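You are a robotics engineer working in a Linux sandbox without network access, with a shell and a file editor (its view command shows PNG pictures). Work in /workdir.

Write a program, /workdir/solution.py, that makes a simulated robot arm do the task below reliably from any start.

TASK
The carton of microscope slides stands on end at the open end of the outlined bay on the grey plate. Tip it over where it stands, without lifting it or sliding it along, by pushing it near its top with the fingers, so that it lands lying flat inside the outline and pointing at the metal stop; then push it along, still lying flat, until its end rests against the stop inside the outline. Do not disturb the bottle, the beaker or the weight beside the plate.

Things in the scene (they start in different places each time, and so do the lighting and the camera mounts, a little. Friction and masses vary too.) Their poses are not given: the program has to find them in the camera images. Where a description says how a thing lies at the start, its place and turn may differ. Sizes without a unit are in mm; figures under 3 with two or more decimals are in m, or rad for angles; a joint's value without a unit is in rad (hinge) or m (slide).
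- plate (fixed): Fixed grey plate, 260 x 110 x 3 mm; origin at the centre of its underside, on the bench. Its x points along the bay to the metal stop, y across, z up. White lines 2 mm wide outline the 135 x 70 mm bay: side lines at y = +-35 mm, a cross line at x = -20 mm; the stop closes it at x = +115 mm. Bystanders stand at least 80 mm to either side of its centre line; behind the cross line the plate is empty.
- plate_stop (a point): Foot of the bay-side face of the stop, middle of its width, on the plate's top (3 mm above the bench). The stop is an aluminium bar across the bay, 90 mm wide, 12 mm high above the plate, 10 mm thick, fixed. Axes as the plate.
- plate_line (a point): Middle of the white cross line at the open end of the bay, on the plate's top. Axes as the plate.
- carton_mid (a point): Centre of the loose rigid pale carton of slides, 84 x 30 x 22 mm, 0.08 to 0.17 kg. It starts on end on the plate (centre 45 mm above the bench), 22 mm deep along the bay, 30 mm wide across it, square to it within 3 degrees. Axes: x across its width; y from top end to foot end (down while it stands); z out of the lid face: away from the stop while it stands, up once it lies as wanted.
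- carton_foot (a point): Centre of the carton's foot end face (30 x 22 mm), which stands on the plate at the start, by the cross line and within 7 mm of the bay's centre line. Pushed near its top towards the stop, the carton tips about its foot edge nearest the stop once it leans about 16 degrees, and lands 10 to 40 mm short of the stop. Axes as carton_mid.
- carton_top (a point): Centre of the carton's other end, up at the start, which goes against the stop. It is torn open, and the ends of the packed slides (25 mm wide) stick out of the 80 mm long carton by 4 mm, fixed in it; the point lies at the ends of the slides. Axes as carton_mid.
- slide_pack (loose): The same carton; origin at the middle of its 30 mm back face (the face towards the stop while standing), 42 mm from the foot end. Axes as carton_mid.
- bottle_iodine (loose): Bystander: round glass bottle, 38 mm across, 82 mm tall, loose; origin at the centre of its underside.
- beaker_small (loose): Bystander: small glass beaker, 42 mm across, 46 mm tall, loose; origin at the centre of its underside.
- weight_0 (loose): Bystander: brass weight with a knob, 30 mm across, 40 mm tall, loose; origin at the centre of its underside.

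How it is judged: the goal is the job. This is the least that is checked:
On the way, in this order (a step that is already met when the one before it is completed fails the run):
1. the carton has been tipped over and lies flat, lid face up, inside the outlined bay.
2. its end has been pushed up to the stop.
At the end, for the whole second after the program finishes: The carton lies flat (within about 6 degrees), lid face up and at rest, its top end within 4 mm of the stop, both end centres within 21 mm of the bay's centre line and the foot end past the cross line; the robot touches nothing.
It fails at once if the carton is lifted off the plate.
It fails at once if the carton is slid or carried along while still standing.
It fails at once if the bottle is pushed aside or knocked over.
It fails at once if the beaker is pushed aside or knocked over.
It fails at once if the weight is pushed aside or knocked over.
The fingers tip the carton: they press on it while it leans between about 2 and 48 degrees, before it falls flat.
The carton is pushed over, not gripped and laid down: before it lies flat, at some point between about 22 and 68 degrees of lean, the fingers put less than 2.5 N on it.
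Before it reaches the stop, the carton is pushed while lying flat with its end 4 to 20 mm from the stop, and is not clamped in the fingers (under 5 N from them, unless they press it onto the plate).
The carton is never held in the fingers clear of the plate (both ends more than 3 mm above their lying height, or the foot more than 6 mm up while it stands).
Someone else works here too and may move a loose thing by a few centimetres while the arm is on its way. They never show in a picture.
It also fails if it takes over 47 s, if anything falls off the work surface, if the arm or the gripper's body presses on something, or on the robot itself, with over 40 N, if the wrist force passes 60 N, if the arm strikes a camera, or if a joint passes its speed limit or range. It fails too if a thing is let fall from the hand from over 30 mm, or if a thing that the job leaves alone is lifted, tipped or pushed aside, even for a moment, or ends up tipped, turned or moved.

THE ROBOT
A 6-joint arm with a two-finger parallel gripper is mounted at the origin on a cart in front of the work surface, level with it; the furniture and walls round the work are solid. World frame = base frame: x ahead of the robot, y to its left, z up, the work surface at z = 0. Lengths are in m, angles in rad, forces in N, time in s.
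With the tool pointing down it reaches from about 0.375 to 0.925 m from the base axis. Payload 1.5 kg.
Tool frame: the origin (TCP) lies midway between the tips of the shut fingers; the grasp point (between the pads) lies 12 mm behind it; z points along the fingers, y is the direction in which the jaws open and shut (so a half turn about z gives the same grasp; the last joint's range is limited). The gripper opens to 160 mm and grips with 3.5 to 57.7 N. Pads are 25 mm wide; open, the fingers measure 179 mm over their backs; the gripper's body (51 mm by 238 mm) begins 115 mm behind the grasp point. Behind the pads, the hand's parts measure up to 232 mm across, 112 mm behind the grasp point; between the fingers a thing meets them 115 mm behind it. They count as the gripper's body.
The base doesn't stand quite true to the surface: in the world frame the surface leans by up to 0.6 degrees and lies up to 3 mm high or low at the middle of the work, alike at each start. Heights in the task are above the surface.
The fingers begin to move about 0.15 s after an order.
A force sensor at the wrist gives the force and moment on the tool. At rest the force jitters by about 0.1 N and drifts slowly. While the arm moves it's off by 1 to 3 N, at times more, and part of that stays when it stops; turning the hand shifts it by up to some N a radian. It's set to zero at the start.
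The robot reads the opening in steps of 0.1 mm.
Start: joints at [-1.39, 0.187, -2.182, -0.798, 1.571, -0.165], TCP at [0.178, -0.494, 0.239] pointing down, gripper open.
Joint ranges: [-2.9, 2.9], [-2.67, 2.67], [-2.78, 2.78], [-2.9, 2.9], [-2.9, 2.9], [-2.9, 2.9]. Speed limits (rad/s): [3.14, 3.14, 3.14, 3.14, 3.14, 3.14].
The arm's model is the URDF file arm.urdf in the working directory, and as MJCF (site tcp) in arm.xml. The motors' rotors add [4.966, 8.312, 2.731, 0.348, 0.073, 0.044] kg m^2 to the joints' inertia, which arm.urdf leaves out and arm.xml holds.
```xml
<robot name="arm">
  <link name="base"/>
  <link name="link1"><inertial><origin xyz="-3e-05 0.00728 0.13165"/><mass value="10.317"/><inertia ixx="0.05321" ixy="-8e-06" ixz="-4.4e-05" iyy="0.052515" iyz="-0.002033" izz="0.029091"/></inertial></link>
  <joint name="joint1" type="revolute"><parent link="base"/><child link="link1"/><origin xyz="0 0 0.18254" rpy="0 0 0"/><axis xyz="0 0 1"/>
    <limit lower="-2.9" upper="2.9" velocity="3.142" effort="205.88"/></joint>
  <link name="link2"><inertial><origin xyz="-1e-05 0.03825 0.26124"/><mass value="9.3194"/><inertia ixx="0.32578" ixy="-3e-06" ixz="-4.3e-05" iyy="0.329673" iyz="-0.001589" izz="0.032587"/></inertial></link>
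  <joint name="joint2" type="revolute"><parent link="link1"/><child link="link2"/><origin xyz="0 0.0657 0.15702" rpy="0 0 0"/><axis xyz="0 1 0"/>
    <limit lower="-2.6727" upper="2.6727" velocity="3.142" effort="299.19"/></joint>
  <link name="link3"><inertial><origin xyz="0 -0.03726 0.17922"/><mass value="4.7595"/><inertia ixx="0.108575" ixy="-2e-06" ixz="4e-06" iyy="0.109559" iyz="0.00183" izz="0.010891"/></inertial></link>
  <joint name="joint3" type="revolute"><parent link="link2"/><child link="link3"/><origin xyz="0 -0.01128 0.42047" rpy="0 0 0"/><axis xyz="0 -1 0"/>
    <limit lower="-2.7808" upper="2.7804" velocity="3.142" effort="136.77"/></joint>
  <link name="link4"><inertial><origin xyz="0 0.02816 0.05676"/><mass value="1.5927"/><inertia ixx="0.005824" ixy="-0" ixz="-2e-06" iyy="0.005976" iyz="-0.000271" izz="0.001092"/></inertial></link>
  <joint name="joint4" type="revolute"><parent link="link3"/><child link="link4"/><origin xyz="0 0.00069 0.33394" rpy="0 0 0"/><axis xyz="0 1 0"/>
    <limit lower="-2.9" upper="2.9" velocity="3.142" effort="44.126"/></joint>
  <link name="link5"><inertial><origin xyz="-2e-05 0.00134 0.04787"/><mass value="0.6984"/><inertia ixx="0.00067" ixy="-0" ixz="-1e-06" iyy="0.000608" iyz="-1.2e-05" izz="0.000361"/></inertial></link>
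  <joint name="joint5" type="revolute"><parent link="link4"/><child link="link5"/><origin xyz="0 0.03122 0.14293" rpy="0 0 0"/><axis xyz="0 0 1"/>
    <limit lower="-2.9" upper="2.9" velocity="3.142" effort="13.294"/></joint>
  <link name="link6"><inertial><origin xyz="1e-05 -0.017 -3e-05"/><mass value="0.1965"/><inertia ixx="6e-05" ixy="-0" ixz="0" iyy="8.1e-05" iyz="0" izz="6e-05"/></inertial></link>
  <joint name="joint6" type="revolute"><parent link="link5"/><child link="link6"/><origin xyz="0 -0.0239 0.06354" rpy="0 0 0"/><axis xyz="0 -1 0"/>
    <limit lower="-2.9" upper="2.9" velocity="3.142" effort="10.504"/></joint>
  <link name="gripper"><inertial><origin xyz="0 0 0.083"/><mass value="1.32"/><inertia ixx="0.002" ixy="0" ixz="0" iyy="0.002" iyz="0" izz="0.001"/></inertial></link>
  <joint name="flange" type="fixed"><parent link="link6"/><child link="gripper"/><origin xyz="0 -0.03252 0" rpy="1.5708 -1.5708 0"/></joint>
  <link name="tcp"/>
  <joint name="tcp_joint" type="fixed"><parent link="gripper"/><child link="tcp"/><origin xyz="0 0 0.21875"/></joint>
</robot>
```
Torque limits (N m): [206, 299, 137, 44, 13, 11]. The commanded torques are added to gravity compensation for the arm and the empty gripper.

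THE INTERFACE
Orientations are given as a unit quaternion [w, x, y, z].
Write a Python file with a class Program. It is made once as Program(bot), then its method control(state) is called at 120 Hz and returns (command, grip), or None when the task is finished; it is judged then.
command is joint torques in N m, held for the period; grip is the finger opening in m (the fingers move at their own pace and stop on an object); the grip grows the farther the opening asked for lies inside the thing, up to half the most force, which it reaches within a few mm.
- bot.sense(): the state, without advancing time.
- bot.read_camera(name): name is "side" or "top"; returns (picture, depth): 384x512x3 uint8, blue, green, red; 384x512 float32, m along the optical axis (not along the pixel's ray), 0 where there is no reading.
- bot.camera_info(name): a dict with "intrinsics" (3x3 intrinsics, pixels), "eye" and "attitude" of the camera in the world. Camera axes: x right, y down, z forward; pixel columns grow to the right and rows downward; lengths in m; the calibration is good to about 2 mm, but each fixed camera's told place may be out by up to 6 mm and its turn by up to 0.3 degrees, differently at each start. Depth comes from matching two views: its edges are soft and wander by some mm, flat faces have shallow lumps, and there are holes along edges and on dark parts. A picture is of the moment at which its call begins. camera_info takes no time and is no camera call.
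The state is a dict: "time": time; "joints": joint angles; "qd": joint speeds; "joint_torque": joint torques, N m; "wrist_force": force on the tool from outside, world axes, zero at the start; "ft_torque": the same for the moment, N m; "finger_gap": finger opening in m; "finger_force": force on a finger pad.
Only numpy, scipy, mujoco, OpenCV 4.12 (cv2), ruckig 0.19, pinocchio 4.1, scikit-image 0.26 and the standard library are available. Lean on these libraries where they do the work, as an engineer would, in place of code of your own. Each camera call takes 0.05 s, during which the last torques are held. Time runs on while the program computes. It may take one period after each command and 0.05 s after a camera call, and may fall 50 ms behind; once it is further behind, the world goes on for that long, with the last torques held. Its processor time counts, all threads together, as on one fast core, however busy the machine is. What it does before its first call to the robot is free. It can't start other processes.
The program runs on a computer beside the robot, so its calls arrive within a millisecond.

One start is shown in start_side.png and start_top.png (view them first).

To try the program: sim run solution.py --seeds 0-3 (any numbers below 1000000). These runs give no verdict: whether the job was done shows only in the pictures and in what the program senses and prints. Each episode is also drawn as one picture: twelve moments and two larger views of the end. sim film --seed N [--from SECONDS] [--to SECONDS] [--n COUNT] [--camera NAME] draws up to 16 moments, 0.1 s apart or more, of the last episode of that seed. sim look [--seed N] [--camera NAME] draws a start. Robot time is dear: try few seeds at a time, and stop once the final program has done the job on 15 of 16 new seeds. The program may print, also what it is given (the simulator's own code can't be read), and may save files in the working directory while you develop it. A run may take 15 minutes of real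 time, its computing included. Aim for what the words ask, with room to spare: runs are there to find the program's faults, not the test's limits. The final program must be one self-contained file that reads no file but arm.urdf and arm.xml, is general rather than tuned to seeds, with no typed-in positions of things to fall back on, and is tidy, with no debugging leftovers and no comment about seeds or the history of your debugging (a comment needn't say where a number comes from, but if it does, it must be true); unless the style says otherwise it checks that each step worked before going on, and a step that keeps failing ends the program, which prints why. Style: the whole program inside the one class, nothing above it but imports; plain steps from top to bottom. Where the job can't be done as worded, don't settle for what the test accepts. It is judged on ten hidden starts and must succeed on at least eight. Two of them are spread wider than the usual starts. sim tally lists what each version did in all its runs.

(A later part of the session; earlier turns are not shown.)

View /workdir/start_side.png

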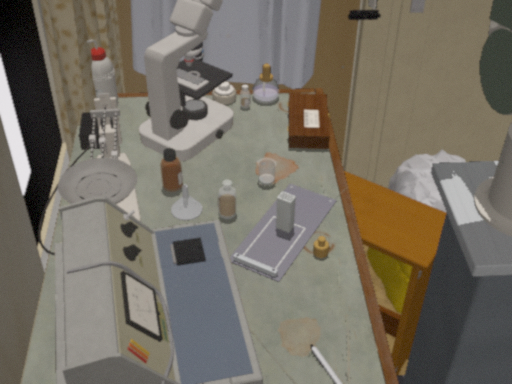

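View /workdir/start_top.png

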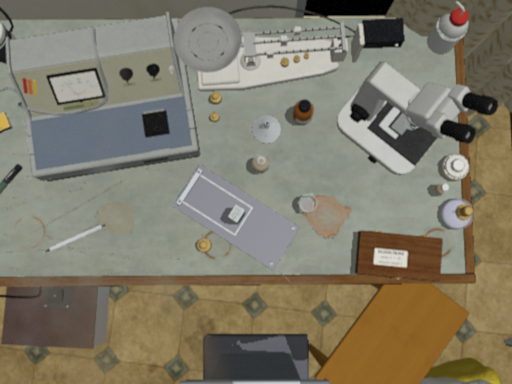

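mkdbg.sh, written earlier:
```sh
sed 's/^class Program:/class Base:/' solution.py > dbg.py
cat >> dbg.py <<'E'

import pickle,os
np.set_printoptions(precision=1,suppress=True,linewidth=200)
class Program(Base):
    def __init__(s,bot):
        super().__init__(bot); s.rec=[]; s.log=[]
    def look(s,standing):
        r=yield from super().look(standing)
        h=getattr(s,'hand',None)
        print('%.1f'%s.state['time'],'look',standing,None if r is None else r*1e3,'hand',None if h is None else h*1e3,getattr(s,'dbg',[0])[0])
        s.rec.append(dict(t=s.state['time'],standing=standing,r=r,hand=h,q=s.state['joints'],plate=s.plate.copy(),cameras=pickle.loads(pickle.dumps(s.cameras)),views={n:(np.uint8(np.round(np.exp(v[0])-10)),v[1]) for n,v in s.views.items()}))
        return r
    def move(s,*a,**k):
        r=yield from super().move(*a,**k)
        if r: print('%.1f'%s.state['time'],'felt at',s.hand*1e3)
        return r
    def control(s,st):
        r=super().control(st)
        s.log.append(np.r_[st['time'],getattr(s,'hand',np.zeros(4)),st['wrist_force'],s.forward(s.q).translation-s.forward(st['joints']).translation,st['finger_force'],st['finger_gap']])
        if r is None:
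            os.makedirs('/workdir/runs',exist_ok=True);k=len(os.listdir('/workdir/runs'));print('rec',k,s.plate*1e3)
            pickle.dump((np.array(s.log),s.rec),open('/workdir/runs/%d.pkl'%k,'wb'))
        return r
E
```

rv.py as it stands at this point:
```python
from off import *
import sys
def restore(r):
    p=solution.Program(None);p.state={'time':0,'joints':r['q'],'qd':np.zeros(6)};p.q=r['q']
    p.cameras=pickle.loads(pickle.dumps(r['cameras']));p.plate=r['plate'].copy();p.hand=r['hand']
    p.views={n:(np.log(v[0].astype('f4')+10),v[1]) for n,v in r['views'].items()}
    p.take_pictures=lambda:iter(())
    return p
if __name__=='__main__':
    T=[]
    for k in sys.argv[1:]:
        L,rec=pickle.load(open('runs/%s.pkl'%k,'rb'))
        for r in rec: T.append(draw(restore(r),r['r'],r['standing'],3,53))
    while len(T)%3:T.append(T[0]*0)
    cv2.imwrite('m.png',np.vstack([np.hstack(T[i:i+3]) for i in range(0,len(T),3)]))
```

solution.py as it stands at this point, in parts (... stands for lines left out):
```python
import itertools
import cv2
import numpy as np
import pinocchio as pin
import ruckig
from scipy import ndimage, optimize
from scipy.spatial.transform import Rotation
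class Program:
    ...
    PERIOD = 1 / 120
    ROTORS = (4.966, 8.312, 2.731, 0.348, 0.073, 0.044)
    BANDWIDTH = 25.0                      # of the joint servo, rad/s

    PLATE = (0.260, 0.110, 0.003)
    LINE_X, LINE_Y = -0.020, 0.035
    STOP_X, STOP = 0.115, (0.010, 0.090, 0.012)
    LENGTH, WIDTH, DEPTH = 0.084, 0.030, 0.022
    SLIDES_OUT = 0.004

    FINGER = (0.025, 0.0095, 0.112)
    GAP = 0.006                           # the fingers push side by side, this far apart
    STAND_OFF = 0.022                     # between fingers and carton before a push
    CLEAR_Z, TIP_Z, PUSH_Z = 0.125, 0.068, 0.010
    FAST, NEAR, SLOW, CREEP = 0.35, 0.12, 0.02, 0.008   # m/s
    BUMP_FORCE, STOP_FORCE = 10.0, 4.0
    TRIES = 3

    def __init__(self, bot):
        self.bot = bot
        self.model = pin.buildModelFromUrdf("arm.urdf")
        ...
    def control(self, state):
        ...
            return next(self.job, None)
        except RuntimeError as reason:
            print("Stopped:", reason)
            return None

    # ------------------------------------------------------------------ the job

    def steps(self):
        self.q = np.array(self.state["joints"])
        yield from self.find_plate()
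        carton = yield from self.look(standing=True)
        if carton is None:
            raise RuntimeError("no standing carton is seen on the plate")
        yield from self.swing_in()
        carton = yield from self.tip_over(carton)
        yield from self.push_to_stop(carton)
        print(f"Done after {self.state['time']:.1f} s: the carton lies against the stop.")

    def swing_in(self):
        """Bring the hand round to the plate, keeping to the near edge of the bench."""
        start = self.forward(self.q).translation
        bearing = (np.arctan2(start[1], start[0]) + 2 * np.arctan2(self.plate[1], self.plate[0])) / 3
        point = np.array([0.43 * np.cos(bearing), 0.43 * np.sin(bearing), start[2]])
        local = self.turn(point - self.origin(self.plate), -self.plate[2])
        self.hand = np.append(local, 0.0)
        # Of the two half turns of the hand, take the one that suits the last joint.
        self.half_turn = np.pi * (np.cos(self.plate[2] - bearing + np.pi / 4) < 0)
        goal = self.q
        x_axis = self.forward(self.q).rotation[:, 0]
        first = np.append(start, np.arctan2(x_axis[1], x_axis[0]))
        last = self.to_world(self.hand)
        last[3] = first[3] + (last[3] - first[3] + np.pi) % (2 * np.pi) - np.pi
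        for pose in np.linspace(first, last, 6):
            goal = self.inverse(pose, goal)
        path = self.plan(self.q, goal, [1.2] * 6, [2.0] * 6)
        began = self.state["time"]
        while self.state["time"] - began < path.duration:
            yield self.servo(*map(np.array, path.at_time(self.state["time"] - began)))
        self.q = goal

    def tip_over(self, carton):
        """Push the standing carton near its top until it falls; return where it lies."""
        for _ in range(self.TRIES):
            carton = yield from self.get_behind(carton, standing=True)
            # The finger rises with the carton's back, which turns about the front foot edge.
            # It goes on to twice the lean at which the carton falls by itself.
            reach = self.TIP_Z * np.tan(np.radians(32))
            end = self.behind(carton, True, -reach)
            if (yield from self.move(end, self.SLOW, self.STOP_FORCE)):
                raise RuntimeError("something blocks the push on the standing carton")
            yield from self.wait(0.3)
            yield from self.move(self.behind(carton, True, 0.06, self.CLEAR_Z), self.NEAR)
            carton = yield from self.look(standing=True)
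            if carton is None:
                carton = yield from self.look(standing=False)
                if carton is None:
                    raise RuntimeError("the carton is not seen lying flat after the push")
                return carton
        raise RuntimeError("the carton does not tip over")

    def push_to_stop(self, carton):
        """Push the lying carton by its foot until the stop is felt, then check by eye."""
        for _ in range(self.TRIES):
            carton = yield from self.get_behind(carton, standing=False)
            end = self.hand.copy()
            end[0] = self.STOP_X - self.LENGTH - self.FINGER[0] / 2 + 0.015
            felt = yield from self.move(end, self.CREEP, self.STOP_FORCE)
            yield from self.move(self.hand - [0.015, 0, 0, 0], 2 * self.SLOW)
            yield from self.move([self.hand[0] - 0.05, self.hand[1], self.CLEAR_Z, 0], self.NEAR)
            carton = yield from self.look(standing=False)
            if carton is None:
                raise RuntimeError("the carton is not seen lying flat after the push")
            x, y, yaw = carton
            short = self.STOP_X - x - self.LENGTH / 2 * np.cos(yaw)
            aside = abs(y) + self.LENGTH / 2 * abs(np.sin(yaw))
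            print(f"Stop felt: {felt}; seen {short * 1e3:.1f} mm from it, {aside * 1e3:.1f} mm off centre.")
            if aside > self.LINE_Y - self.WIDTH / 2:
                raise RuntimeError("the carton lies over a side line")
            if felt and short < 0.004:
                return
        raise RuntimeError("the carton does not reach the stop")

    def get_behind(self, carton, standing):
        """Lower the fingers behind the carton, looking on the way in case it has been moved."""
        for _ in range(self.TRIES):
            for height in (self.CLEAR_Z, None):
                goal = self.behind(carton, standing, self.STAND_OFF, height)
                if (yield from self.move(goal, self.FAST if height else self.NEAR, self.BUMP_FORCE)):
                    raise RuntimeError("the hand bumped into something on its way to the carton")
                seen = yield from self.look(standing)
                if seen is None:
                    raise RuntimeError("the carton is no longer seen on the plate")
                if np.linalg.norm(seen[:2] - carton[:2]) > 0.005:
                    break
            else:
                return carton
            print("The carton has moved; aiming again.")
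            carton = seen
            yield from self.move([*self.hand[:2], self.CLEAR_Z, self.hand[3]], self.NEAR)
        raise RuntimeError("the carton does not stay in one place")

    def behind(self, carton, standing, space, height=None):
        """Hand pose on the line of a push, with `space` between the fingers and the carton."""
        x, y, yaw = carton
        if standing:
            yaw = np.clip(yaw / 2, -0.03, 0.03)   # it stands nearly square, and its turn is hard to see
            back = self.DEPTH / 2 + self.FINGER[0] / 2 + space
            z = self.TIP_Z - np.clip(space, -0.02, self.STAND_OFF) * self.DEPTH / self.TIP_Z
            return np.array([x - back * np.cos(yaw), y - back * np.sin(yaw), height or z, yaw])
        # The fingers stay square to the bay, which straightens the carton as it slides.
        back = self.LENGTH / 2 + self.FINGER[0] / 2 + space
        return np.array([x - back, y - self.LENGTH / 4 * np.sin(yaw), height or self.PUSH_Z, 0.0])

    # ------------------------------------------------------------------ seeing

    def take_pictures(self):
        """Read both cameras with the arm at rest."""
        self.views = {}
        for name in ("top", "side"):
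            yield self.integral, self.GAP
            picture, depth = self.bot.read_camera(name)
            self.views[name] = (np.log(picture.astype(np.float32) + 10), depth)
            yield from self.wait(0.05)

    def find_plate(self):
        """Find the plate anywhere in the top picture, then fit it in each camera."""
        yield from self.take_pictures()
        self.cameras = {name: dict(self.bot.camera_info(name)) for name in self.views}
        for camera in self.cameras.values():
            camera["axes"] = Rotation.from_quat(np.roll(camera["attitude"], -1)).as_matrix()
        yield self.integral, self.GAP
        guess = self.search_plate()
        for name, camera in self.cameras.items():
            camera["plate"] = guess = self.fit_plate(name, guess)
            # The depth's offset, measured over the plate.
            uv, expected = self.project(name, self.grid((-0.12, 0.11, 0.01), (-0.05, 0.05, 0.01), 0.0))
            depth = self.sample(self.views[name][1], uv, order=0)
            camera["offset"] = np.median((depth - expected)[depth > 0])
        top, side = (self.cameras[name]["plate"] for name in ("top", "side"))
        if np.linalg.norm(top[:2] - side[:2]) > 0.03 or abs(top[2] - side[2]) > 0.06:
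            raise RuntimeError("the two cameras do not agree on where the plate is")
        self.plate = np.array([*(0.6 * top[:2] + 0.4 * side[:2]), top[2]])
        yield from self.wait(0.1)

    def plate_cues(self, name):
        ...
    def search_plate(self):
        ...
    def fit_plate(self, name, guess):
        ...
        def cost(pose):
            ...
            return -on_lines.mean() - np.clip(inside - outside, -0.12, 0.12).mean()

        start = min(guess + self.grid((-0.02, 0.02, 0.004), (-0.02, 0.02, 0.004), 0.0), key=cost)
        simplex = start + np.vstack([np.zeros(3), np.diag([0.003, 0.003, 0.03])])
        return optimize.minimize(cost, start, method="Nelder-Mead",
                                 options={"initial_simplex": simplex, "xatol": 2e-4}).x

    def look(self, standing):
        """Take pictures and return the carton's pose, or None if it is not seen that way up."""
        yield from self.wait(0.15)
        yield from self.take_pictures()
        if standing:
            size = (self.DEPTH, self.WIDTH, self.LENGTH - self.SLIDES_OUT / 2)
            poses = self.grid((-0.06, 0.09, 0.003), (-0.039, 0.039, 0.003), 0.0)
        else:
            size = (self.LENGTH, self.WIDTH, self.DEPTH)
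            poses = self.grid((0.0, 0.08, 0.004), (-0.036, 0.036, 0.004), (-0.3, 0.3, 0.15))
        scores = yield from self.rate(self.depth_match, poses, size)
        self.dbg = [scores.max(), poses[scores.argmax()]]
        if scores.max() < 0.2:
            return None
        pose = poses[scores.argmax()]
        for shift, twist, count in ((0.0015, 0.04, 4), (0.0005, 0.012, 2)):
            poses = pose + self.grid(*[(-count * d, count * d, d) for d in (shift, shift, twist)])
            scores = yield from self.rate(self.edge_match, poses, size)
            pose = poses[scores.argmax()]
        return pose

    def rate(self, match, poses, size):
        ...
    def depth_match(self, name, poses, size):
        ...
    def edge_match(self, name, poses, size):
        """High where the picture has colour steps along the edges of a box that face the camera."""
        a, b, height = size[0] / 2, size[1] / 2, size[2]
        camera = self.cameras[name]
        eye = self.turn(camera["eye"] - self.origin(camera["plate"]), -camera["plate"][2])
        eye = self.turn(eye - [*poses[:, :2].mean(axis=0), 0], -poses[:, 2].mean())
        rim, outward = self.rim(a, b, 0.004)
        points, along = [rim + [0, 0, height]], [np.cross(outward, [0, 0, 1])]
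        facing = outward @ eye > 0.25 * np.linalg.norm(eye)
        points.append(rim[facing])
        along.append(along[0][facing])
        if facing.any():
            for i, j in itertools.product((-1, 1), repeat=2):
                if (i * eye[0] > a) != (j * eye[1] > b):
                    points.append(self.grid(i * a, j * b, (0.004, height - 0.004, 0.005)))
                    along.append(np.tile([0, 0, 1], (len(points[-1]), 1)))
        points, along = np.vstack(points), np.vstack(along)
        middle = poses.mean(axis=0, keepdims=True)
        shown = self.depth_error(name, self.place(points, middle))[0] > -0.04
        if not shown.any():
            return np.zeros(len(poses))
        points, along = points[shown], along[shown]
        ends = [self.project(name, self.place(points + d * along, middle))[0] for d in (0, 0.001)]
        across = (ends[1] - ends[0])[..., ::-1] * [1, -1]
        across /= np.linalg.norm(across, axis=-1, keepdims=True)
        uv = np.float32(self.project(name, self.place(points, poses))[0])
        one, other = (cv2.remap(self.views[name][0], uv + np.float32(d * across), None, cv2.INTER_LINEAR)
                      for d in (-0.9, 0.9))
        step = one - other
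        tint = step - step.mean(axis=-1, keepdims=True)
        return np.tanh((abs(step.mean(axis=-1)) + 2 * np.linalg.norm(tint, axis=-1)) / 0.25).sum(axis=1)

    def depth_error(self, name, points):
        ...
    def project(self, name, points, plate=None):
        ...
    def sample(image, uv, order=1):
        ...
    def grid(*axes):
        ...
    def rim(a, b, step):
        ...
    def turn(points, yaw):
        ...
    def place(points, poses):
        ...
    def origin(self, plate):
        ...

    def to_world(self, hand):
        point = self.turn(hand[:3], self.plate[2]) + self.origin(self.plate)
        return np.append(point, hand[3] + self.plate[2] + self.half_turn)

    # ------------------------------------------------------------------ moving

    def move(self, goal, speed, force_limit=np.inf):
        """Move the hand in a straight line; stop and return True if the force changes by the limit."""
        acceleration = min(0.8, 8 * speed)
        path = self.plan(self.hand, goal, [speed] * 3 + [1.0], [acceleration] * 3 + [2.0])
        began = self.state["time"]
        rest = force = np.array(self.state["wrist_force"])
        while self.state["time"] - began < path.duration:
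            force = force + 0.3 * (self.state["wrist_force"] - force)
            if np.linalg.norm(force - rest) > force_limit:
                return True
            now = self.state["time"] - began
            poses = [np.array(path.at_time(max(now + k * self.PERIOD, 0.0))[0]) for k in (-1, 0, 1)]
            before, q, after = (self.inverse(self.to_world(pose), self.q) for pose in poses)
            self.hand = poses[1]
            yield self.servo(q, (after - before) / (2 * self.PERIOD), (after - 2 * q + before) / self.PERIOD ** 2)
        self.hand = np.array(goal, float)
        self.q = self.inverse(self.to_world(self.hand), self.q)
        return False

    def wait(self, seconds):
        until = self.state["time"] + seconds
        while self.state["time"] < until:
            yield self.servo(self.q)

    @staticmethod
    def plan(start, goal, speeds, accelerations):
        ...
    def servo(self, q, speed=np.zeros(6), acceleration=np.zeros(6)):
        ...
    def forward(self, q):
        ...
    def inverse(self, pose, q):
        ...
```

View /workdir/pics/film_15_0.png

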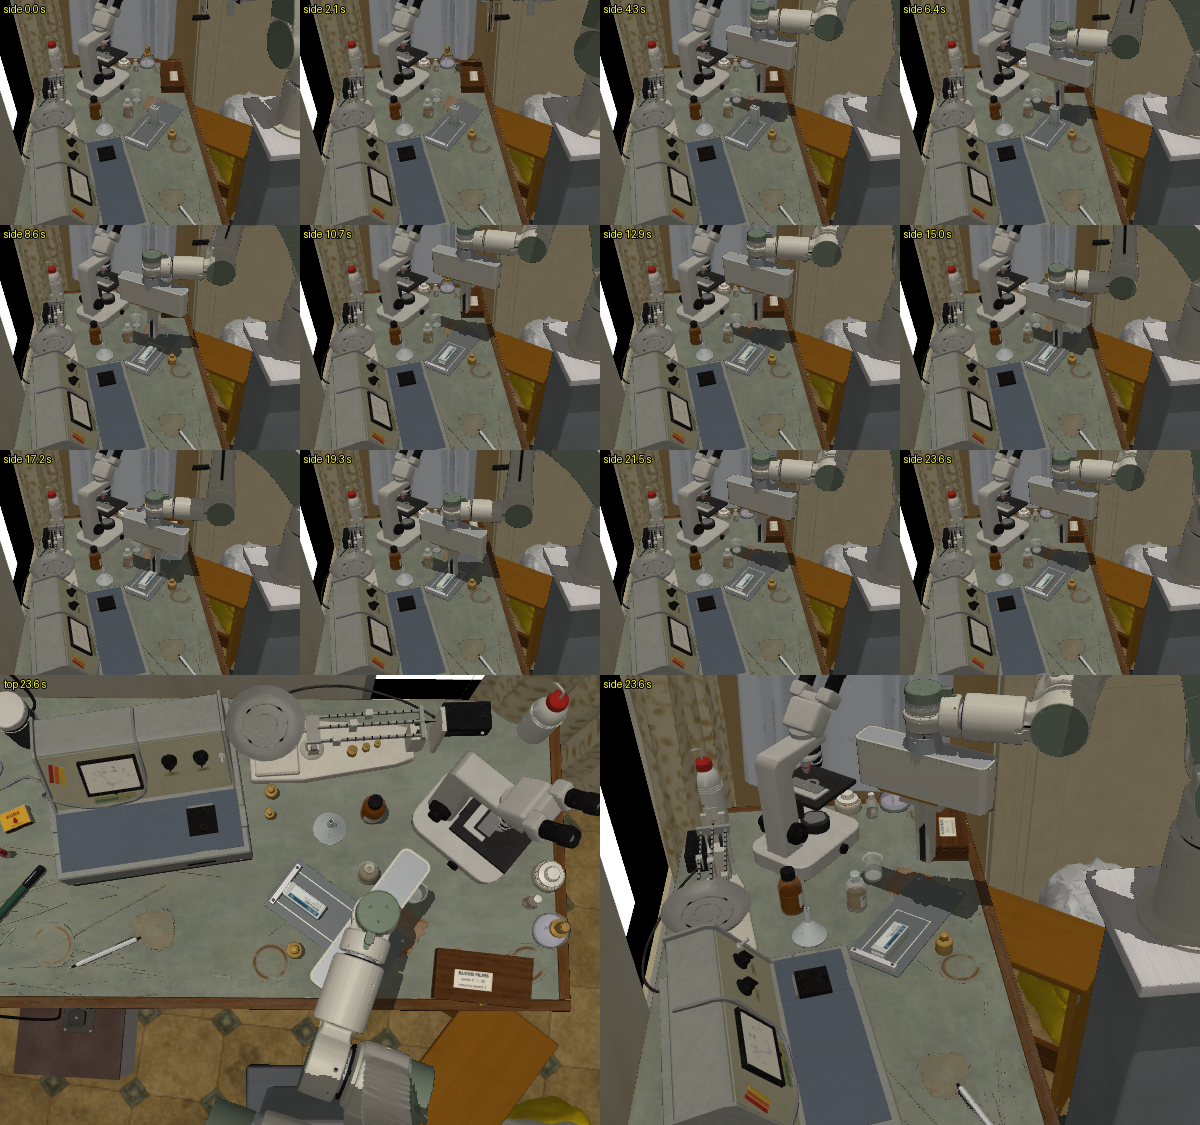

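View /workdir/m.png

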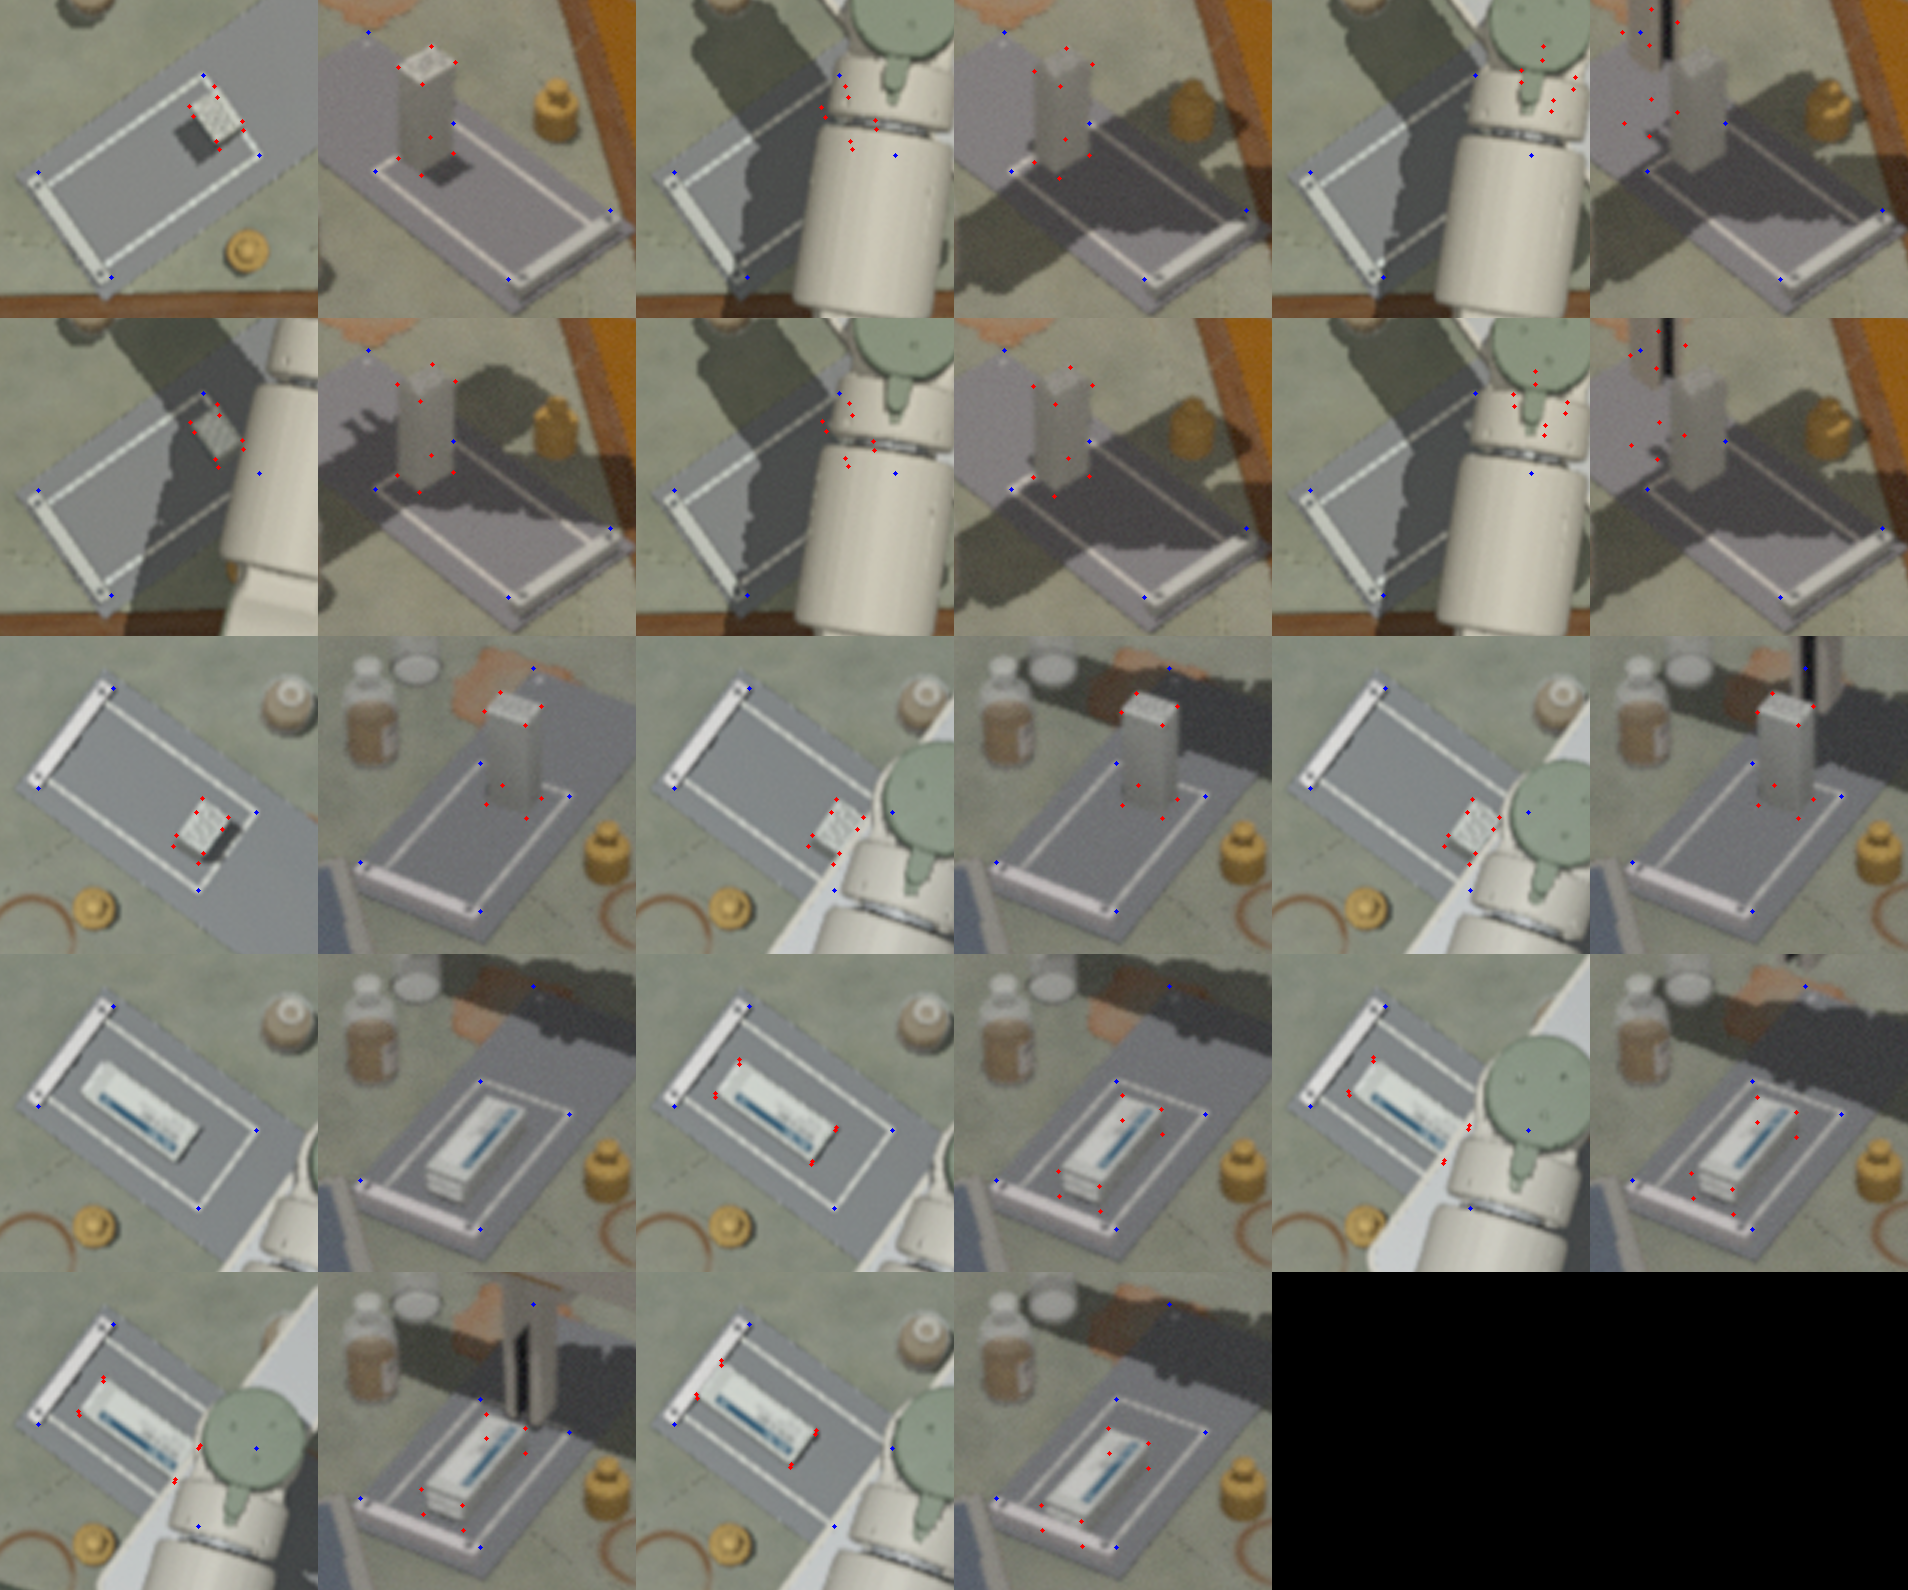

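```bash
cd /workdir; python - <<'E'
s=open('solution.py').read()
def rep(a,b):
    global s
    assert s.count(a)==1,a
    s=s.replace(a,b)
i=s.index("    def steps(self):");j=s.index("    def behind(self")
s=s[:i]+'''    def steps(self):
        self.q = np.array(self.state["joints"])
        yield from self.find_plate()
        yield from self.swing_in()
        yield from self.align_with_camera()
        yield from self.step_aside()
        carton = yield from self.look(standing=True)
        if carton is None:
            raise RuntimeError("no standing carton is seen on the plate")
        carton = yield from self.tip_over(carton)
        yield from self.push_to_stop(carton)
        print(f"Done after {self.state['time']:.1f} s: the carton lies against the stop.")

    def swing_in(self):
        """Bring the hand round beside the plate, to where it hides it from neither camera."""
        tool = self.forward(self.q)
        first = np.append(tool.translation, np.arctan2(tool.rotation[1, 0], tool.rotation[0, 0]))
        bearing = np.arctan2(self.plate[1], self.plate[0])
        bearing += self.ASIDE_ANGLE * np.sign(np.arctan2(first[1], first[0]) - bearing)
        point = np.array([self.ASIDE_RADIUS * np.cos(bearing), self.ASIDE_RADIUS * np.sin(bearing), first[2]])
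        self.aside = np.append(self.turn(point - self.origin(self.plate), -self.plate[2]), 0.0)
        self.hand = self.aside.copy()
        # Of the two half turns of the hand, take the one that keeps the last joint in its range.
        self.half_turn = np.pi * (np.cos(self.plate[2] - bearing + np.pi / 12) < 0)
        last = self.to_world(self.aside)
        last[3] = first[3] + (last[3] - first[3] + np.pi) % (2 * np.pi) - np.pi
        goal = self.q
        for pose in np.linspace(first, last, 6):
            goal = self.inverse(pose, goal)
        path = self.plan(self.q, goal, [1.2] * 6, [2.0] * 6)
        began = self.state["time"]
        while self.state["time"] - began < path.duration:
            yield self.servo(*map(np.array, path.at_time(self.state["time"] - began)))
        self.q = goal

    def align_with_camera(self):
        """Hold the hand over the plate and correct the plate's place by where the hand is seen."""
        yield from self.travel([-0.06, 0.0, self.CLEAR_Z + 0.01, 0.0], self.FAST)
        yield from self.take_pictures()
        seen = self.find_wrist()
        self.plate[:2] += self.turn(self.hand[:3] - seen, self.plate[2])[:2]
        self.hand[:2] = seen[:2]

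    def tip_over(self, carton):
        """Push the standing carton near its top until it falls; return where it lies."""
        for _ in range(self.TRIES):
            carton = yield from self.get_behind(carton, standing=True)
            # The push goes on to twice the lean at which the carton falls by itself.
            reach = self.TIP_Z * np.tan(np.radians(32))
            if (yield from self.move(self.behind(carton, True, -reach), self.SLOW, self.STOP_FORCE)):
                raise RuntimeError("something blocks the push on the standing carton")
            yield from self.wait(0.3)
            yield from self.step_aside()
            carton = yield from self.look(standing=True)
            if carton is None:
                carton = yield from self.look(standing=False)
                if carton is None:
                    raise RuntimeError("the carton is not seen lying flat after it was tipped")
                return carton
        raise RuntimeError("the carton does not tip over")

    def push_to_stop(self, carton):
        """Push the lying carton by its foot until the stop is felt, then check by eye."""
        for _ in range(self.TRIES):
            carton = yield from self.get_behind(carton, standing=False)
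            beyond = self.STOP_X - self.LENGTH - self.FINGER_WIDTH / 2 + 0.008
            felt = yield from self.move([beyond, *self.hand[1:]], self.CREEP, self.STOP_FORCE)
            yield from self.move(self.hand - [0.012, 0, 0, 0], 2 * self.SLOW)
            yield from self.step_aside()
            carton = yield from self.look(standing=False)
            if carton is None:
                raise RuntimeError("the carton is not seen lying flat after it was pushed along")
            x, y, yaw = carton
            short = self.STOP_X - x - self.LENGTH / 2 * np.cos(yaw)
            off_centre = abs(y) + self.LENGTH / 2 * abs(np.sin(yaw))
            print(f"Stop felt: {felt}. Seen {short * 1e3:.1f} mm short of it, {off_centre * 1e3:.1f} mm off centre.")
            if off_centre > self.LINE_Y - self.WIDTH / 2:
                raise RuntimeError("the carton lies over a side line")
            if felt and abs(short) < 0.004:
                return
        raise RuntimeError("the carton does not come to rest against the stop")

    def get_behind(self, carton, standing):
        """Lower the fingers behind the carton, looking on the way in case it has been moved."""
        for _ in range(self.TRIES):
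            for height, speed in ((self.CLEAR_Z, self.FAST), (None, self.NEAR)):
                yield from self.travel(self.behind(carton, standing, self.STAND_OFF, height), speed)
                seen = yield from self.look(standing)
                if seen is None or np.linalg.norm(seen[:2] - carton[:2]) > 0.007:
                    break
            else:
                return carton
            print("The carton is not where it was; looking again.")
            yield from self.step_aside()
            carton = yield from self.look(standing)
            if carton is None:
                raise RuntimeError("the carton is no longer seen on the plate")
        raise RuntimeError("the carton does not stay in one place")

    def step_aside(self):
        """Rise above everything on the plate, then get out of the cameras' way."""
        if self.hand[2] < self.CLEAR_Z:
            yield from self.travel([*self.hand[:2], self.CLEAR_Z, self.hand[3]], self.FAST)
        yield from self.travel(self.aside, self.FAST)

'''+s[j:]
rep("""            z = self.TIP_Z - np""","""            # The line climbs as the carton's back does when it turns about the front foot edge.
            z = self.TIP_Z - np""")
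s=s.replace("self.FINGER[0]","self.FINGER_WIDTH")
rep("FINGER = (0.025, 0.0095, 0.112)","FINGER_WIDTH = 0.025")
rep("    FAST, NEAR","    ASIDE_ANGLE, ASIDE_RADIUS = 0.45, 0.43   # where the hand waits, round the base from the plate\n    FAST, NEAR")
rep("0.35, 0.12, 0.02, 0.008","0.35, 0.12, 0.02, 0.01")
rep("""        self.plate = np.array([*(0.6 * top[:2] + 0.4 * side[:2]), top[2]])
""","""        self.plate = top.copy()
""")
rep("""        yield from self.wait(0.15)
        yield from self.take_pictures()
""","""        yield from self.take_pictures()
""")
rep("""        self.views = {}
""","""        yield from self.wait(0.15)
        self.views = {}
""")
rep("""        scores = yield from self.rate(self.depth_match, poses, size)
""","""        if self.hand[2] < self.LENGTH:      # the fingers must not be taken for the carton
            poses = poses[poses[:, 0] > self.hand[0] + self.FINGER_WIDTH / 2 + size[0] / 2]
        scores = yield from self.rate(self.depth_match, poses, size)
""")
rep("""        uv = np.float32(self.project(name, self.place(points, poses))[0])
        one, other = (cv2.remap(self.views[name][0], uv + np.float32(d * across), None, cv2.INTER_LINEAR)
""","""        return self.contrast(name, self.project(name, self.place(points, poses))[0], across)

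    def contrast(self, name, uv, across):
        \"\"\"For each row of pixels, the sum of the colour steps across them.\"\"\"
        one, other = (cv2.remap(self.views[name][0], np.float32(uv + d * across), None, cv2.INTER_LINEAR)
""")
rep("""    def look(self, standing):""",'''    def find_wrist(self):
        """Where the top camera sees the round cap of the wrist, which is straight above the fingers."""
        column = self.hand[:3] + self.grid((-0.01, 0.01, 0.005), (-0.01, 0.01, 0.005), 0.0)
        for _ in range(4):
            errors = self.depth_error("top", column)
            if not np.isfinite(errors).any():
                raise RuntimeError("the top camera does not see the wrist")
            column[:, 2] -= np.median(errors[np.isfinite(errors)])
        centre, radius = np.array([*self.hand[:2], column[0, 2]]), 0.032
        ring = self.turn_all(np.linspace(0, 2 * np.pi, 48, endpoint=False))[:, :, 0]
        for step, count in ((0.002, 8), (0.0005, 3)):
            circles = [*centre[:2], radius] + self.grid(*[(-n * step, n * step, step) for n in (count, count, 4)])
            middles = np.column_stack([circles[:, :2], np.full(len(circles), centre[2])])[:, None]
            uv = self.project("top", middles + circles[:, 2, None, None] * ring)[0]
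            outward = uv[0] - uv[0].mean(axis=0)
            scores = self.contrast("top", uv, outward / np.linalg.norm(outward, axis=1, keepdims=True))
            *centre[:2], radius = circles[scores.argmax()]
        self.dbg = [scores.max() / len(ring), radius, centre[2] - self.hand[2]]
        if scores.max() < 0.4 * len(ring):
            raise RuntimeError("the wrist's cap is not found in the top picture")
        return centre

    def look(self, standing):'''.replace("self.turn_all(np.linspace(0, 2 * np.pi, 48, endpoint=False))[:, :, 0]","np.array([(np.cos(a), np.sin(a), 0.0) for a in np.radians(np.arange(0, 360, 9))])").replace("            *centre[:2], radius = circles[scores.argmax()]","            centre[0], centre[1], radius = circles[scores.argmax()]"))
rep("""    def wait(self, seconds):""",'''    def travel(self, goal, speed):
        """Move through free space."""
        if (yield from self.move(goal, speed, self.BUMP_FORCE)):
            raise RuntimeError("the hand bumped into something")

    def wait(self, seconds):''')
open('solution.py','w').write(s)
E
cat > w.py <<'E'
from rv import *
T=[]
for k in sys.argv[1:]:
    L,rec=pickle.load(open('runs/%s.pkl'%k,'rb'))
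    for r in rec[1:]:
        p=restore(r);c=p.find_wrist();d=p.turn(p.plate*[1,1,0]-p.cameras['top']['plate']*[1,1,0],-p.plate[2])
        print(k,r['hand']*1e3,(c-r['hand'][:3]-d)[:2]*1e3,np.array(p.dbg))
        im=cv2.resize(r['views']['top'][0],None,fx=4,fy=4,interpolation=2)
        for a in np.arange(0,6.28,.3):
            u=p.project('top',c+p.dbg[1]*np.array([np.cos(a),np.sin(a),0]))[0];cv2.circle(im,tuple(((u+.5)*4).astype(int)),1,(0,0,255),-1)
        u,v=(p.project('top',c)[0]*4).astype(int);T.append(im[v-150:v+150,u-150:u+150])
cv2.imwrite('m.png',np.vstack([np.hstack(T[i:i+4]) for i in range(0,len(T)-3,4)]))
for k in range(12):
    p=make(load(k));p.hand=np.array([0,0,1,0.]);run(p,p.find_plate());p.take_pictures=lambda:iter(());V=p.views;c=run(p,p.look(True));o=[]
    for n in V:
        p.views={n:V[n]};c2=run(p,p.look(True));o+=[n,'%.2f'%p.dbg[0],(p.dbg[1]-c)[:2]*1e3,None if c2 is None else (c2-c)[:2]*1e3]
    print(k,*o)
E
python w.py 0 1
```

View /workdir/m.png

```text
0 [-54.485  -1.683 125.     26.   ] [8.666 0.394] [0.716 0.029 0.315]
0 [-54.485  -1.683  60.882  26.   ] [8.666 0.394] [0.746 0.029 0.315]
0 [-103.48    -0.365  125.      30.   ] [8.666 0.394] [0.697 0.029 0.314]
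0 [-54.999  -0.136 125.     -8.   ] [6.666 0.394] [0.715 0.03  0.313]
0 [-54.999  -0.136  60.882  -8.   ] [ 5.666 -1.106] [0.733 0.028 0.314]
1 [-42.496   4.363 125.     14.   ] [ 1.281 -1.636] [0.815 0.029 0.316]
1 [-42.496   4.363  60.882  14.   ] [ 1.281 -1.636] [0.826 0.029 0.315]
1 [-80.492   3.831 125.     14.   ] [ 1.781 -1.636] [0.871 0.029 0.316]
1 [-80.492   3.831 125.     14.   ] [ 1.781 -2.136] [0.871 0.029 0.315]
1 [-22.      4.996 125.      0.   ] [ 1.281 -2.136] [0.78  0.029 0.315]
1 [-22.      4.996  10.      0.   ] [ 1.281 -1.636] [0.808 0.029 0.316]
1 [-49.      4.996 125.      0.   ] [ 1.281 -1.636] [0.831 0.029 0.315]
0 top 0.44 [-3.  4.] [-0.5  0. ] side 0.49 [9. 1.] [2.  0.5]
1 top 0.34 [6.  3.5] [-0.5  1. ] side 0.56 [ 9.  -5.5] [ 2.  -1.5]
2 top 0.47 [-1.5  4.5] [-0. -1.] side 0.22 [ 7.5 -1.5] [1.5 0.5]
3 top 0.32 [3.5 3. ] [-0.5  0. ] side 0.57 [ 6.5 -3. ] [ 1.  -0.5]
4 top 0.56 [-6.5 -3. ] [-0.5  0. ] side 0.23 [11.5 -3. ] [ 4.5 -0.5]
5 top 0.46 [-4.5  3.5] [-1.   0.5] side 0.58 [13.5  0.5] [6.5 0.5]
6 top 0.61 [-0.   6.5] [-0.  0.] side 0.60 [6.  0.5] [ 0.5 -0. ]
7 top 0.42 [-0.  7.] [-1.5  0. ] side 0.73 [6. 4.] [2. 0.]
8 top 0.37 [-1.5 -2. ] [-0.5  0.5] side 0.40 [7.5 7. ] [1. 0.]
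9 top 0.64 [1.  4.5] [-0.5  1. ] side 0.51 [ 4.  -4.5] [ 1. -1.]
10 top 0.62 [-0.   4.5] [-0.5  1. ] side 0.48 [6.  1.5] [1.5 1. ]
11 top 0.43 [0.5 3. ] [ 0.  -0.5] side 0.49 [9.5 6. ] [2.5 1. ]
```

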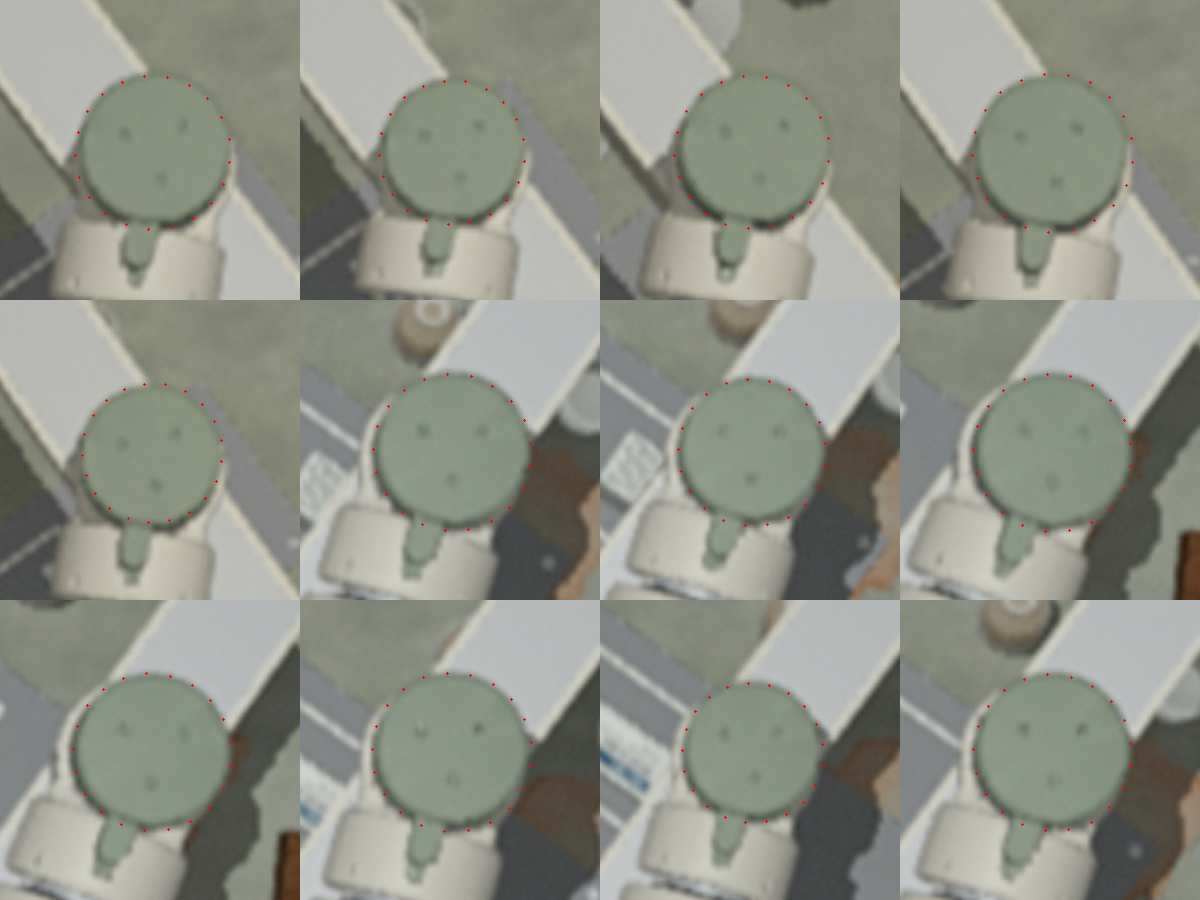

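```bash
cd /workdir; python - <<'E'
s=open('solution.py').read()
def rep(a,b):
    global s
    assert s.count(a)==1,a
    s=s.replace(a,b)
rep("((0.0015, 0.04, 4), (0.0005, 0.012, 2))","((0.002, 0.04, 4), (0.0015, 0.03, 3), (0.0005, 0.012, 2))")
rep("scores.max() < 0.2:","scores.max() < (0.12 if standing else 0.3):")
rep("""        for _ in range(self.TRIES):
            for height, speed in ((self.CLEAR_Z, self.FAST), (None, self.NEAR)):
                yield from self.travel(self.behind(carton, standing, self.STAND_OFF, height), speed)
                seen = yield from self.look(standing)
                if seen is None or np.linalg.norm(seen[:2] - carton[:2]) > 0.007:
                    break
            else:
                return carton
            print("The carton is not where it was; looking again.")
            yield from self.step_aside()
            carton = yield from self.look(standing)
            if carton is None:
                raise RuntimeError("the carton is no longer seen on the plate")
""","""        trust_close_looks = True
        for _ in range(self.TRIES):
            for height, speed in ((self.CLEAR_Z, self.FAST), (None, self.NEAR)):
                yield from self.travel(self.behind(carton, standing, self.STAND_OFF, height), speed)
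                if trust_close_looks:
                    seen = yield from self.look(standing)
                    if seen is None or np.linalg.norm(seen[:2] - carton[:2]) > 0.008:
                        break
            else:
                return carton
            print("The carton is not seen where it was; looking again with the hand out of the way.")
            yield from self.step_aside()
            seen = yield from self.look(standing)
            if seen is None:
                raise RuntimeError("the carton is no longer seen on the plate")
            # If it has not moved after all, the hand or its shadow spoils the close looks.
            trust_close_looks = np.linalg.norm(seen[:2] - carton[:2]) > 0.003
            carton = seen
""")
rep("""        centre, radius = np.array([*self.hand[:2], column[0, 2]]), 0.032
""","""        centre = np.array([*self.hand[:2], column[0, 2]])
""")
i=s.index("        for step, count in ((0.002, 8)");j=s.index("        if scores.max() < 0.4 * len(ring)")
s=s[:i]+"""        for step, count in ((0.0015, 12), (0.0005, 3)):
            span = (-count * step, count * step, step)
            centres = centre + self.grid(span, span, 0.0)
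            uv = self.project("top", centres[:, None] + self.CAP_RADIUS * ring)[0]
            outward = uv[0] - uv[0].mean(axis=0)
            scores = self.contrast("top", uv, outward / np.linalg.norm(outward, axis=1, keepdims=True))
            centre = centres[scores.argmax()]
        self.dbg = [scores.max() / len(ring), self.CAP_RADIUS, centre[2] - self.hand[2]]
"""+s[j:]
rep("    GAP = ","    CAP_RADIUS = 0.029                    # of the wrist's cap, measured in the top camera\n    GAP = ")
open('solution.py','w').write(s)
s=open('mkdbg.sh').read()
rep("    def move(s","""    def find_wrist(s):
        r=super().find_wrist();print('wrist',(r-s.hand[:3])*1e3,'%.2f'%s.dbg[0]);return r
    def move(s""")
open('mkdbg.sh','w').write(s)
E
python w.py 0 1; sh mkdbg.sh; sim run dbg.py --seeds 1-4
```

```text
0 [-54.485  -1.683 125.     26.   ] [ 7.166 -0.106] [0.707 0.029 0.315]
0 [-54.485  -1.683  60.882  26.   ] [ 7.666 -0.106] [0.743 0.029 0.315]
0 [-103.48    -0.365  125.      30.   ] [9.166 0.394] [0.677 0.029 0.314]
0 [-54.999  -0.136 125.     -8.   ] [7.166 0.394] [0.694 0.029 0.313]
0 [-54.999  -0.136  60.882  -8.   ] [7.166 0.894] [0.727 0.029 0.314]
1 [-42.496   4.363 125.     14.   ] [ 1.281 -1.636] [0.815 0.029 0.316]
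1 [-42.496   4.363  60.882  14.   ] [ 1.281 -1.636] [0.826 0.029 0.315]
1 [-80.492   3.831 125.     14.   ] [ 1.781 -1.636] [0.871 0.029 0.316]
1 [-80.492   3.831 125.     14.   ] [ 1.781 -1.636] [0.88  0.029 0.315]
1 [-22.      4.996 125.      0.   ] [ 1.281 -1.636] [0.773 0.029 0.315]
1 [-22.      4.996  10.      0.   ] [ 1.281 -1.636] [0.808 0.029 0.316]
1 [-49.      4.996 125.      0.   ] [ 1.281 -1.636] [0.831 0.029 0.315]
0 top 0.44 [-3.  4.] [-0.5  0. ] side 0.49 [9. 1.] [1.  0.5]
1 top 0.34 [6.  3.5] [-0.5  1. ] side 0.56 [ 9.  -5.5] [ 0.5 -0.5]
2 top 0.47 [-1.5  5. ] [-0.  -0.5] side 0.22 [ 7.5 -1. ] [0.5 0.5]
3 top 0.32 [3.5 3. ] [-0.5  0. ] side 0.57 [ 6.5 -3. ] [ 0.5 -0. ]
4 top 0.56 [-6.5 -3. ] [-0.5  0. ] side 0.23 [11.5 -3. ] [ 0.5 -0.5]
5 top 0.46 [-4.5  3.5] [-1.   0.5] side 0.58 [13.5  0.5] [1. 0.]
6 top 0.61 [-0.   6.5] [-0.  0.] side 0.60 [6.  0.5] [ 0.5 -0. ]
7 top 0.42 [-0.  7.] [-1.5  0. ] side 0.73 [6. 4.] [2. 0.]
8 top 0.37 [-1.5 -2. ] [-0.5  0.5] side 0.40 [7.5 7. ] [1. 0.]
9 top 0.64 [1.  4.5] [-0.5  1. ] side 0.51 [ 4.  -4.5] [ 1.  -0.5]
10 top 0.62 [-0.5  4. ] [-1.   0.5] side 0.48 [5.5 1. ] [-1.5 -0.5]
11 top 0.43 [0.5 3.5] [0. 0.] side 0.49 [9.5 6.5] [0.5 0.5]
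seed 1: ran (30.03 s, 0.12 s of it while the program computed)
  peaks (forces smoothed over 0.04 s; joint_speed as a share of its limit): {'wrist_N': 4.12, 'joint_speed': 0.37}
  printed:
    wrist [  7.    0.  312.8] 0.71
    4.9 look True [-9.  -0.5 24. ] hand [-116.5  176.4  227.7    0. ] 0.6835535270211928
    6.5 look True [  7. -15.  24.] hand [-54.5  -1.  125.   12. ] 0.28674044522939196
    The carton is not seen where it was; looking again with the hand out of the way.
    8.2 look True [-8.5 -0.5 34. ] hand [-116.5  176.4  227.7    0. ] 0.58219707659792
    16.0 look True None hand [-116.5  176.4  227.7    0. ] 0.0
    16.6 look False [43.   0.5 22. ] hand [-116.5  176.4  227.7    0. ] 1.4454134010135387
    18.4 look False [42.5 -0.  26. ] hand [-33.5   0.  125.    0. ] 1.0276659919363336
    20.2 look False [44.5 -0.5 -0. ] hand [-33.5   0.   10.    0. ] 1.1910708428725674
    25.6 felt at [19.3  0.  10.   0. ]
    28.7 look False [74.  -0.5  0. ] hand [-116.5  176.4  227.7    0. ] 1.5505799820959432
    Stop felt: True. Seen -1.0 mm short of it, 0.5 mm off centre.
    Done after 28.7 s: the carton lies against the stop.
    rec 3 [ 487.3   41.5 2171. ]
seed 2: ran (27.77 s, 0.12 s of it while the program computed)
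  peaks (forces smoothed over 0.04 s; joint_speed as a share of its limit): {'wrist_N': 3.89, 'joint_speed': 0.38}
  printed:
    wrist [  2.   -2.5 317.3] 0.77
    5.5 look True [-1.5  4.5 18. ] hand [-228.4   21.3  227.7    0. ] 0.5866208237857173
    7.1 look True [-1.5  4.5 24. ] hand [-47.    4.1 125.    9. ] 0.4212966794530815
    8.5 look True [-0.5  4.5 32. ] hand [-47.    4.1  60.9   9. ] 0.7034390616027261
    14.6 look True None hand [-228.4   21.3  227.7    0. ] 0.0
    15.2 look False [ 52.    1.5 -40. ] hand [-228.4   21.3  227.7    0. ] 1.4355240969971423
    17.0 look False [ 52.    1.5 -40. ] hand [-24.5   2.3 125.    0. ] 1.297746482442395
    18.8 look False [ 51.5   1.5 -40. ] hand [-24.5   2.3  10.    0. ] 1.5215988931025413
    23.2 felt at [17.5  2.3 10.   0. ]
    26.5 look False [71.  3.  0.] hand [-228.4   21.3  227.7    0. ] 1.4283506621505038
    Stop felt: True. Seen 2.0 mm short of it, 3.0 mm off centre.
    Done after 26.5 s: the carton lies against the stop.
    rec 2 [ 516.8   -5.4 1036.9]
seed 3: ran (27.83 s, 0.12 s of it while the program computed)
  peaks (forces smoothed over 0.04 s; joint_speed as a share of its limit): {'wrist_N': 3.41, 'joint_speed': 0.38}
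  printed:
    wrist [ -2.    0.5 317.1] 0.80
    4.7 look True [-10.   0. -64.] hand [-171.   130.   227.7    0. ] 0.8103155021443318
    6.2 look True [ -9.5   0.  -86. ] hand [-55.5   1.4 125.  -30. ] 0.7512593785323401
    7.6 look True [ -9.5   0.  -68. ] hand [-55.5   1.4  60.9 -30. ] 0.8161610847551478
    13.5 look True None hand [-171.   130.   227.7    0. ] 0.0
    14.1 look False [ 44.  -4. -30.] hand [-171.   130.   227.7    0. ] 1.4587587353945057
    15.8 look False [ 46.  -4. -40.] hand [-32.5  -3.4 125.    0. ] 1.421758596521081
    17.6 look False [ 46.  -4. -42.] hand [-32.5  -3.4  10.    0. ] 1.5379923170177838
    23.4 felt at [24.  -3.4 10.   0. ]
    26.5 look False [75.5 -2.5 12. ] hand [-171.   130.   227.7    0. ] 1.4215754710963442
    Stop felt: True. Seen -2.5 mm short of it, 3.0 mm off centre.
    Done after 26.5 s: the carton lies against the stop.
    rec 5 [ 493.   -11.6 1678.6]
seed 4: ran (27.47 s, 0.11 s of it while the program computed)
  peaks (forces smoothed over 0.04 s; joint_speed as a share of its limit): {'wrist_N': 3.74, 'joint_speed': 0.38}
  printed:
    wrist [  3.    6.5 318.2] 0.72
    4.8 look True [ -2.5   6.  -34. ] hand [-183.7  143.1  227.7    0. ] 0.890073816566183
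    6.4 look True [ -2.5   6.  -48. ] hand [-48.    6.8 125.  -17. ] 0.49018658932172815
    7.8 look True [ -2.5   6.  -20. ] hand [-48.    6.8  60.9 -17. ] 0.4733407151344146
    13.8 look True None hand [-183.7  143.1  227.7    0. ] 0.0
    14.4 look False [ 49.    4.5 -28. ] hand [-183.7  143.1  227.7    0. ] 1.3855871196883565
    16.1 look False [ 45.5   5.  -40. ] hand [-27.5   5.1 125.    0. ] 1.422071435005717
    17.9 look False [ 51.   5. -40.] hand [-27.5   5.1  10.    0. ] 1.5676836444606246
    23.0 felt at [22.2  5.1 10.   0. ]
    26.2 look False [ 73.    5.5 -10. ] hand [-183.7  143.1  227.7    0. ] 1.58002212106755
    Stop felt: True. Seen 0.0 mm short of it, 5.9 mm off centre.
    Done after 26.2 s: the carton lies against the stop.
    rec 4 [ 532.   -21.7 1558.9]
seed 1 drawn, picture: /workdir/pics/film_19_1.png
seed 2 drawn, picture: /workdir/pics/film_19_2.png
seed 3 drawn, picture: /workdir/pics/film_19_3.png
seed 4 drawn, picture: /workdir/pics/film_19_4.png
4 run
```

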